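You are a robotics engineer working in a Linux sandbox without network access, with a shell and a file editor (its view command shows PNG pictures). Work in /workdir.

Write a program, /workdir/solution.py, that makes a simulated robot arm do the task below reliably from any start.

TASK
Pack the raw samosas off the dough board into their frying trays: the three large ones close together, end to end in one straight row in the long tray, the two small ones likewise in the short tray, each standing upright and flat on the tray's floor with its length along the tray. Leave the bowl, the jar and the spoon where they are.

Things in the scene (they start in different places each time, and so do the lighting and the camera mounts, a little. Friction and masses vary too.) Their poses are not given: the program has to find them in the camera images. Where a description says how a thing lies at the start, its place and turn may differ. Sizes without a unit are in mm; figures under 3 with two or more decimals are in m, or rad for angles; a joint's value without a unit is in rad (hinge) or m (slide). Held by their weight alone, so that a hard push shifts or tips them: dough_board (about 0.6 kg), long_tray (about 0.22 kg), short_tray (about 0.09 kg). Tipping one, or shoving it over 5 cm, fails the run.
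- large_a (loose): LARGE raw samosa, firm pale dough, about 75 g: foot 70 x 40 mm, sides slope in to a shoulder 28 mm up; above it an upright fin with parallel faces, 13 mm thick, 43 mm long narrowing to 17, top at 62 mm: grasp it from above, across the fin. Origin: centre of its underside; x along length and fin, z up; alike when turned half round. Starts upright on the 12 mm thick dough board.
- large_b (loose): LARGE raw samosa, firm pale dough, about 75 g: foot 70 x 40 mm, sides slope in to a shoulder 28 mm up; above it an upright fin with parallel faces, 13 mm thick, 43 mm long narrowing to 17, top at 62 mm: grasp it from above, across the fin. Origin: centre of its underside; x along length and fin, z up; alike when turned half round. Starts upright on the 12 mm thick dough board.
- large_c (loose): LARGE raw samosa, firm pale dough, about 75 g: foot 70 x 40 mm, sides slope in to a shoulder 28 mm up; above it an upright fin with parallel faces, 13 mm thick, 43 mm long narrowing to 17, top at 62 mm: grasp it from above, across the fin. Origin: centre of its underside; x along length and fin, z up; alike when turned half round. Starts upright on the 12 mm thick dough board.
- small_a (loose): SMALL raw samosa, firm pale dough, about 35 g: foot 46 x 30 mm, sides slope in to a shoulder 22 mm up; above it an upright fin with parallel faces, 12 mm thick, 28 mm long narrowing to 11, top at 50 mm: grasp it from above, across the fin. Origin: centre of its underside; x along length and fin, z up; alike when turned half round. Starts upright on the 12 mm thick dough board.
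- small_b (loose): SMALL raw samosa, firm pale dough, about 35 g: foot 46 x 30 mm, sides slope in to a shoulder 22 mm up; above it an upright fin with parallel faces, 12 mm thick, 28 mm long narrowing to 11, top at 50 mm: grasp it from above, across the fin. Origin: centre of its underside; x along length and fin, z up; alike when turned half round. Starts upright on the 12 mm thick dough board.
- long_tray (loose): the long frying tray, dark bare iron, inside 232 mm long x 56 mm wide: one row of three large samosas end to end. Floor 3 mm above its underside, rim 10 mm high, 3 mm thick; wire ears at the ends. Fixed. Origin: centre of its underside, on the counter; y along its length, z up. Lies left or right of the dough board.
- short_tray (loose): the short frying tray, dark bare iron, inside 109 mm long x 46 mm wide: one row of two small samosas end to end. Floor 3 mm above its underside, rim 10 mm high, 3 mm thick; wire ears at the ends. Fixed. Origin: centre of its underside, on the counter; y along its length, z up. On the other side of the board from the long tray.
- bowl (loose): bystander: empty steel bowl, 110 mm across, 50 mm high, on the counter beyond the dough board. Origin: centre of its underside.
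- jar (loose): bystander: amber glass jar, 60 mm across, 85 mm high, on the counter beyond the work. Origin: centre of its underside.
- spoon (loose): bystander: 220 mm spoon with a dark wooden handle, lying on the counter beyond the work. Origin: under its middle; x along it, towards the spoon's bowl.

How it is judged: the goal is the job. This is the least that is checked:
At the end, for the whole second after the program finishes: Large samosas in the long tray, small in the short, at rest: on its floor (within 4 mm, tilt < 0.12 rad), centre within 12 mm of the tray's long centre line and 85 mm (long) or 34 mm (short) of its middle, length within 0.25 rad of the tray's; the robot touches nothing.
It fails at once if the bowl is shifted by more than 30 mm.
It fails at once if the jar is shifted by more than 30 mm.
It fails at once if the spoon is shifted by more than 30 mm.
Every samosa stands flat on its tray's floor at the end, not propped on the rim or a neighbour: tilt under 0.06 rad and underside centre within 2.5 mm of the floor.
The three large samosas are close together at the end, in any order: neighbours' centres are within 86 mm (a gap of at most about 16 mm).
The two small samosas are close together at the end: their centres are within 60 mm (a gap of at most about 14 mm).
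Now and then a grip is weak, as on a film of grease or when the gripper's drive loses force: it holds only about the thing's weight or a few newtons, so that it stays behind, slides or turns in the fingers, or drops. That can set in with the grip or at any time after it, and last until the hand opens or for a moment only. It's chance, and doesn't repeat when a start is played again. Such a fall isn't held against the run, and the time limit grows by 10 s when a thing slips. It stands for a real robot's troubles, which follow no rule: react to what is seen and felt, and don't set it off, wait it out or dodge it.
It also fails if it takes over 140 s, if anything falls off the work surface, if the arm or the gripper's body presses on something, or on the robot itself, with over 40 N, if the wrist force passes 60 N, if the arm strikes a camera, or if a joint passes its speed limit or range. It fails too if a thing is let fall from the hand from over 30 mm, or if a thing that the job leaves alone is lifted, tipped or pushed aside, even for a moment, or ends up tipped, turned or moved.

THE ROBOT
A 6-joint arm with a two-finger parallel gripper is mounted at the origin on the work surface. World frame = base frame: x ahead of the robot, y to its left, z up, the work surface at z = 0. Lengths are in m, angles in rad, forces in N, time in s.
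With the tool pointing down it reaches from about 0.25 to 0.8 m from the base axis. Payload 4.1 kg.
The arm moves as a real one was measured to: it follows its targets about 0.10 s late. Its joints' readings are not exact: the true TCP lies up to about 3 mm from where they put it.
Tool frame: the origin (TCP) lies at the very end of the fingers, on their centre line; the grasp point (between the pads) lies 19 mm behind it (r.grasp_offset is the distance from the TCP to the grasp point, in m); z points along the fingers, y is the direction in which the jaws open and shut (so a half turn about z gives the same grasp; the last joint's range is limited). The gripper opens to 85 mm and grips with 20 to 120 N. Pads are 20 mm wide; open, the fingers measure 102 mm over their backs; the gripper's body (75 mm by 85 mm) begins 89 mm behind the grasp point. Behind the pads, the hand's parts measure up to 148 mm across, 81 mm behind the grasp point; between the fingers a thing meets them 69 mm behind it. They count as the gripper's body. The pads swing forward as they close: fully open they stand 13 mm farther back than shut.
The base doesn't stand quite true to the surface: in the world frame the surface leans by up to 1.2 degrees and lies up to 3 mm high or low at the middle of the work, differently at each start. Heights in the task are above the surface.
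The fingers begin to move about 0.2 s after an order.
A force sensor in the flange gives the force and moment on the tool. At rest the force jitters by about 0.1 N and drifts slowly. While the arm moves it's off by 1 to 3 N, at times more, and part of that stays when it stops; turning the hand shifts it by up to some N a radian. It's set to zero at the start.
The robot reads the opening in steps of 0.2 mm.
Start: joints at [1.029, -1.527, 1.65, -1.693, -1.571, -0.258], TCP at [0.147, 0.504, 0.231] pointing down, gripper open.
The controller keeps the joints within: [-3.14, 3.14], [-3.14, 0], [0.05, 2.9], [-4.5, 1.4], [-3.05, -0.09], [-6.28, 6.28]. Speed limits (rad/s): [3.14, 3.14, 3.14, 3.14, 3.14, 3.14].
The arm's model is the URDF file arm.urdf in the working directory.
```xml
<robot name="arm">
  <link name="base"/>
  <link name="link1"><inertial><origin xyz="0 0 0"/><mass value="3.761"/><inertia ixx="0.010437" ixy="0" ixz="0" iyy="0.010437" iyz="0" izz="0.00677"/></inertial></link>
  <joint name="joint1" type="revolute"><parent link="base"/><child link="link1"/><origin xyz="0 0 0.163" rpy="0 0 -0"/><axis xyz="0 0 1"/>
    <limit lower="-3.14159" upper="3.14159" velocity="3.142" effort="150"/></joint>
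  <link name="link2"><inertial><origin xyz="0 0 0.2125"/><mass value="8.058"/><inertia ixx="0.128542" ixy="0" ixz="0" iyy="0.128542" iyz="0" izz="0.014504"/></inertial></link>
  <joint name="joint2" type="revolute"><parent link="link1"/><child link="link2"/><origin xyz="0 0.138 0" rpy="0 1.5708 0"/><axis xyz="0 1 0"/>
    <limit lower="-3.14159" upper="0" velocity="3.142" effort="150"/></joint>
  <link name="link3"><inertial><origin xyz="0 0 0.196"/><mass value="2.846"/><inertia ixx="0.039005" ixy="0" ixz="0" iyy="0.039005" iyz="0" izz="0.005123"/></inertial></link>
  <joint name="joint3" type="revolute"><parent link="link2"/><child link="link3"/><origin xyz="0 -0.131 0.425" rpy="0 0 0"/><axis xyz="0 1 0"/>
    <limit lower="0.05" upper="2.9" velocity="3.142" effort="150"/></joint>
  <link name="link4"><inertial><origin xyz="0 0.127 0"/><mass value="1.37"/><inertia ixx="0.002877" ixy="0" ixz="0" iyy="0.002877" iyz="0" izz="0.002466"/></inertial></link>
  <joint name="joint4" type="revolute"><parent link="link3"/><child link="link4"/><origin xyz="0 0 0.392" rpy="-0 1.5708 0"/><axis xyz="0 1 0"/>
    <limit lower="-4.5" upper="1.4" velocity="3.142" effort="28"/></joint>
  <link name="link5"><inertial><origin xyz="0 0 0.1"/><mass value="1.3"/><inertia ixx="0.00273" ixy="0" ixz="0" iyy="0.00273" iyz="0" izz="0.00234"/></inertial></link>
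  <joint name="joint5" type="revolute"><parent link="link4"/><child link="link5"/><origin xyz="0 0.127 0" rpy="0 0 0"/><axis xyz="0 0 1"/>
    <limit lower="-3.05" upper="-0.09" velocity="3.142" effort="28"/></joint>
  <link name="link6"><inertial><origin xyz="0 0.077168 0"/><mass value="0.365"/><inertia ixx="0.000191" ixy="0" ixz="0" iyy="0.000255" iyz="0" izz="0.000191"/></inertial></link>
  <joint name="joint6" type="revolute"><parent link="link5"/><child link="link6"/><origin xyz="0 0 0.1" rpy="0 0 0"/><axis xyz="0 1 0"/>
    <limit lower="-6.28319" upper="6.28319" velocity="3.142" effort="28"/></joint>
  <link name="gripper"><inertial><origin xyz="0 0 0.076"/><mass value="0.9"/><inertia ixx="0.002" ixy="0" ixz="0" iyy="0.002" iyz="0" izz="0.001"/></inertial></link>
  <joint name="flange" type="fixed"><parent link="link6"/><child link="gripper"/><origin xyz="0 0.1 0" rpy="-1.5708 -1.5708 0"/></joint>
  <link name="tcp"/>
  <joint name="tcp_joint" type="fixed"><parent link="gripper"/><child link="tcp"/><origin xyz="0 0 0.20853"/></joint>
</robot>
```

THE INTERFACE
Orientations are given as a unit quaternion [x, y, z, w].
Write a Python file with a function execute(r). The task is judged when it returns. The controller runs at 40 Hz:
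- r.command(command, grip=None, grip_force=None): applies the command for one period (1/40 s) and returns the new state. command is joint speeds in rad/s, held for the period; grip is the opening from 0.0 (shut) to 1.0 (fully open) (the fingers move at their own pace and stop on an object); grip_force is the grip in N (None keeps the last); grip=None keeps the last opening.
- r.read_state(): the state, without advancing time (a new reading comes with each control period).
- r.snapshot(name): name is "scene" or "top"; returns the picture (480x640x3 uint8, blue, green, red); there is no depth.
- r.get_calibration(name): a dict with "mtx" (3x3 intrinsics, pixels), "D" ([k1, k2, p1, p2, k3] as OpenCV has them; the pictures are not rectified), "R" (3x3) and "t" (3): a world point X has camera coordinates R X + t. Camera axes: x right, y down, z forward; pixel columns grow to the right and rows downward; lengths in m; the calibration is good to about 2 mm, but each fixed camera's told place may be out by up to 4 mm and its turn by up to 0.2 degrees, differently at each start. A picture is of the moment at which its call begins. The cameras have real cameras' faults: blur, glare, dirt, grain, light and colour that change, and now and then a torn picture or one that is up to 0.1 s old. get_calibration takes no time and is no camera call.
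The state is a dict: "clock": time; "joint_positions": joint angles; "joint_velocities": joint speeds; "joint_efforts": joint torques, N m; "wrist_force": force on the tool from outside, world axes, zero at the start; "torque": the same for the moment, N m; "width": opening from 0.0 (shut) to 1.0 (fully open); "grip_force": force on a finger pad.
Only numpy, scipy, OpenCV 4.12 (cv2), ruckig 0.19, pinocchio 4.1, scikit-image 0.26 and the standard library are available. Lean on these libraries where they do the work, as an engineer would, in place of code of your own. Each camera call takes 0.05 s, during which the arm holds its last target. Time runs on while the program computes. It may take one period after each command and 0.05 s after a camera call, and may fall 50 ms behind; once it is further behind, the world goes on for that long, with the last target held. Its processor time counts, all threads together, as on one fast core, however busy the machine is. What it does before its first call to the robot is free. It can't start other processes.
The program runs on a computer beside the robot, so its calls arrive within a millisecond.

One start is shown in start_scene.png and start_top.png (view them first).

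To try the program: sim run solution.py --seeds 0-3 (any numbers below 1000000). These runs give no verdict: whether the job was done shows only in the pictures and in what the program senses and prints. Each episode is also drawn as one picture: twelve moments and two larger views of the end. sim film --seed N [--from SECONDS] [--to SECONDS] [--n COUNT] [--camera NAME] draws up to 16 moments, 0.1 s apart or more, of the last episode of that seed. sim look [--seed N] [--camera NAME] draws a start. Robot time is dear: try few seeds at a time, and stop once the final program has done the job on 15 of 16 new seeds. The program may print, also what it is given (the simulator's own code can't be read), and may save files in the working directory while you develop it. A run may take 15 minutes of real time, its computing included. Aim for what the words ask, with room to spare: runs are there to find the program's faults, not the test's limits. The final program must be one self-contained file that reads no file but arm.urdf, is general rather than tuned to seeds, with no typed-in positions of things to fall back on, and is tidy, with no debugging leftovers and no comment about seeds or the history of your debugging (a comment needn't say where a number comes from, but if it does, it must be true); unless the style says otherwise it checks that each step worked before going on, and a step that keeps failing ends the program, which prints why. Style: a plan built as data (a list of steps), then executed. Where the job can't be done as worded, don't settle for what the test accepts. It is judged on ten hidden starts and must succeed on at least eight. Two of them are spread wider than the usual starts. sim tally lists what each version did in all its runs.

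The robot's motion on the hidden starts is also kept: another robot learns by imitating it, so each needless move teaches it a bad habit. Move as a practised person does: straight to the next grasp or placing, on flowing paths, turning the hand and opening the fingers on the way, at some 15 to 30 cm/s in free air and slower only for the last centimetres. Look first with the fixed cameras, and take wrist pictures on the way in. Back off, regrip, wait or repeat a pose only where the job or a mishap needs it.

View /workdir/start_scene.png

View /workdir/start_top.png

```bash
cd /workdir; ls -la; sim --help; sim run --help; sim look --help; sim film --help; nproc; which python python3; python3 -c "import cv2,ruckig,pinocchio;print(cv2.__version__)"
```

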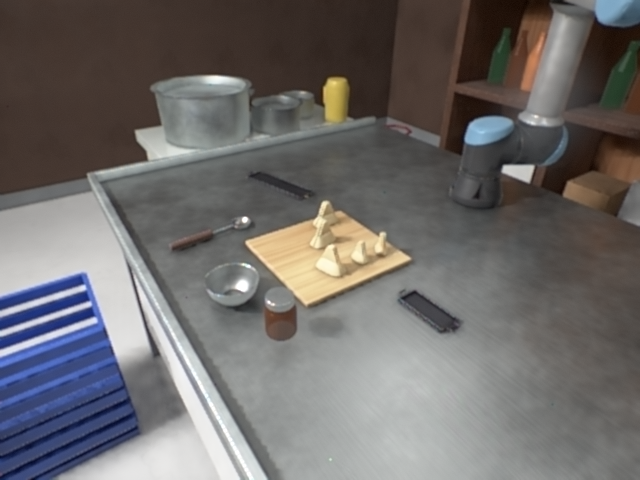

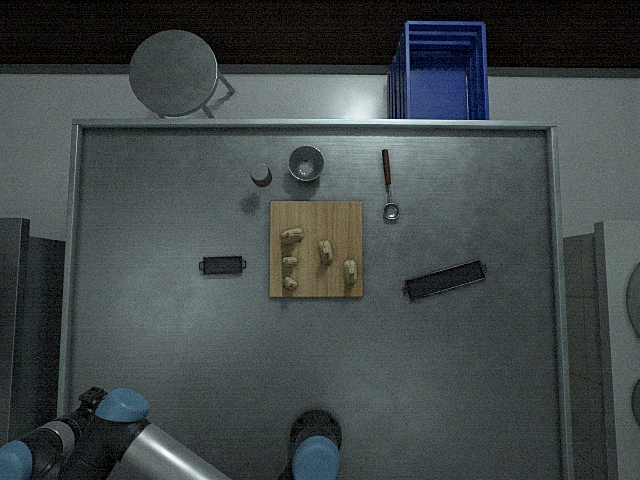

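```text
total 976
drwxr-xr-x  3 agent agent   4096 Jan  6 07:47 .
drwxr-xr-x 23 root  root    4096 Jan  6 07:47 ..
-rw-r--r--  1 agent agent   2854 Jan  1  1970 arm.urdf
drwxr-xr-x  2 agent agent   4096 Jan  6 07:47 pics
-rw-r--r--  1 agent agent 350816 Jan  1  1970 start_scene.png
-rw-r--r--  1 agent agent 630236 Jan  1  1970 start_top.png
usage: sim [-h] {run,look,film,tally} ...

positional arguments:
  {run,look,film,tally}

options:
  -h, --help            show this help message and exit
usage: sim run [-h] [--seeds SEEDS] [--film] program

positional arguments:
  program

options:
  -h, --help     show this help message and exit
  --seeds SEEDS
  --film
usage: sim look [-h] [--seed SEED] [--camera CAMERA]

options:
  -h, --help       show this help message and exit
  --seed SEED
  --camera CAMERA
usage: sim film [-h] [--seed SEED] [--from START] [--to STOP] [--n N]
                [--camera CAMERA]

options:
  -h, --help       show this help message and exit
  --seed SEED
  --from START
  --to STOP
  --n N
  --camera CAMERA
4
/bin/python
/bin/python3
4.12.0
```

```bash
cd /workdir; mkdir -p dev data; cat > dev/grab.py <<'E'
import numpy as np, pickle, time, os
def execute(r):
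    d={'cal':{n:r.get_calibration(n) for n in ('scene','top')},'state':r.read_state(),'scene':[],'top':[]}
    for i in range(6):
        for n in ('scene','top'): d[n].append(r.snapshot(n))
    print(d['cal'],d['state'],r.grasp_offset,[a for a in dir(r) if a[0]!='_'])
    pickle.dump(d,open('data/g_%d.pkl'%time.time_ns(),'wb'))
E
sim run dev/grab.py --seeds 0-1; ls data pics; sim look --seed 2; sim tally
```

```text
seed 0: ran (1.9 s)
  peaks (forces smoothed over 0.04 s; joint_speed as a share of its limit): {'wrist_N': 0.02, 'joint_speed': 0.0}
  printed:
    {'scene': {'mtx': array([[426.16,   0.  , 319.5 ],
           [  0.  , 426.16, 239.5 ],
           [  0.  ,   0.  ,   1.  ]]), 'D': array([-0.05,  0.06,  0.  ,  0.  ,  0.  ]), 'R': array([[-0.83422007,  0.55125893,  0.01380088],
           [ 0.30121717,  0.47650993, -0.82595793],
           [-0.46189294, -0.68487362, -0.5635628 ]]), 't': array([ 0.46746696, -0.13919769,  1.28537684])}, 'top': {'mtx': array([[432.11333333,   0.        , 324.15333333],
           [  0.        , 431.56666667, 239.78666667],
           [  0.        ,   0.        ,   1.        ]]), 'D': array([-0.0562 ,  0.06441,  0.0006 ,  0.00081, -0.02084]), 'R': array([[-0.0059275 , -0.99994002, -0.00920982],
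           [-0.99559382,  0.00676315, -0.0935265 ],
           [ 0.09358318,  0.00861486, -0.99557419]]), 't': array([-0.01377877,  0.57419382,  1.24215559])}} {'clock': 0.0, 'joint_positions': array([ 1.028892, -1.527096,  1.649604, -1.6932  , -1.5708  , -0.258108]), 'joint_velocities': array([ 0.00078409, -0.00051583, -0.00194772, -0.00093463, -0.00131433,
            0.00011445]), 'joint_efforts': array([ 4.12979481e-03, -2.52518249e+01, -2.29045788e+01, -2.51327097e+00,
           -5.82661829e-03,  7.96527168e-03]), 'wrist_force': array([0., 0., 0.]), 'torque': array([-3.20908995e-05, -4.51529208e-04,  2.73134714e-04]), 'grip_force': 0.0, 'width': 1.0001405152224825} 0.0188 ['IKError', 'command', 'get_calibration', 'grasp_offset', 'read_state', 'snapshot']
seed 1: ran (1.9 s)
  peaks (forces smoothed over 0.04 s; joint_speed as a share of its limit): {'wrist_N': 0.02, 'joint_speed': 0.0}
  printed:
    {'scene': {'mtx': array([[426.16,   0.  , 319.5 ],
           [  0.  , 426.16, 239.5 ],
           [  0.  ,   0.  ,   1.  ]]), 'D': array([-0.05,  0.06,  0.  ,  0.  ,  0.  ]), 'R': array([[-0.82057043,  0.57122066,  0.01926434],
           [ 0.29271815,  0.44896768, -0.84424174],
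           [-0.49089739, -0.68712079, -0.53561626]]), 't': array([ 0.45479613, -0.14376965,  1.26538247])}, 'top': {'mtx': array([[432.11333333,   0.        , 324.15333333],
           [  0.        , 431.56666667, 239.78666667],
           [  0.        ,   0.        ,   1.        ]]), 'D': array([-0.0562 ,  0.06441,  0.0006 ,  0.00081, -0.02084]), 'R': array([[-2.01873102e-02, -9.99796141e-01, -3.86767829e-04],
           [-9.96101160e-01,  2.01459285e-02, -8.58872530e-02],
           [ 8.58775359e-02, -1.34857274e-03, -9.96304788e-01]]), 't': array([0.00708289, 0.57253285, 1.26762031])}} {'clock': 0.0, 'joint_positions': array([ 1.028904, -1.527096,  1.649604, -1.6932  , -1.5708  , -0.258096]), 'joint_velocities': array([-0.00031409,  0.00037448, -0.00157204, -0.0005882 ,  0.00120047,
            0.00133024]), 'joint_efforts': array([-4.84387642e-01, -2.45057747e+01, -2.29735904e+01, -2.54229323e+00,
            3.30537627e-03,  1.83058342e-02]), 'wrist_force': array([0., 0., 0.]), 'torque': array([0.00523348, 0.00348879, 0.00197203]), 'grip_force': 0.0, 'width': 1.0001405152224825} 0.0188 ['IKError', 'command', 'get_calibration', 'grasp_offset', 'read_state', 'snapshot']
2 run
data:
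g_1799221713189133381.pkl
g_1799221713522501597.pkl

pics:
picture: /workdir/pics/look_1.png
version 1, dev/grab.py: 2 runs, on seeds 0-1; peak wrist force 0 N, highest fall 0 mm, largest shift of a thing to be left alone 0 mm
The program as it stands hasn't run.
```

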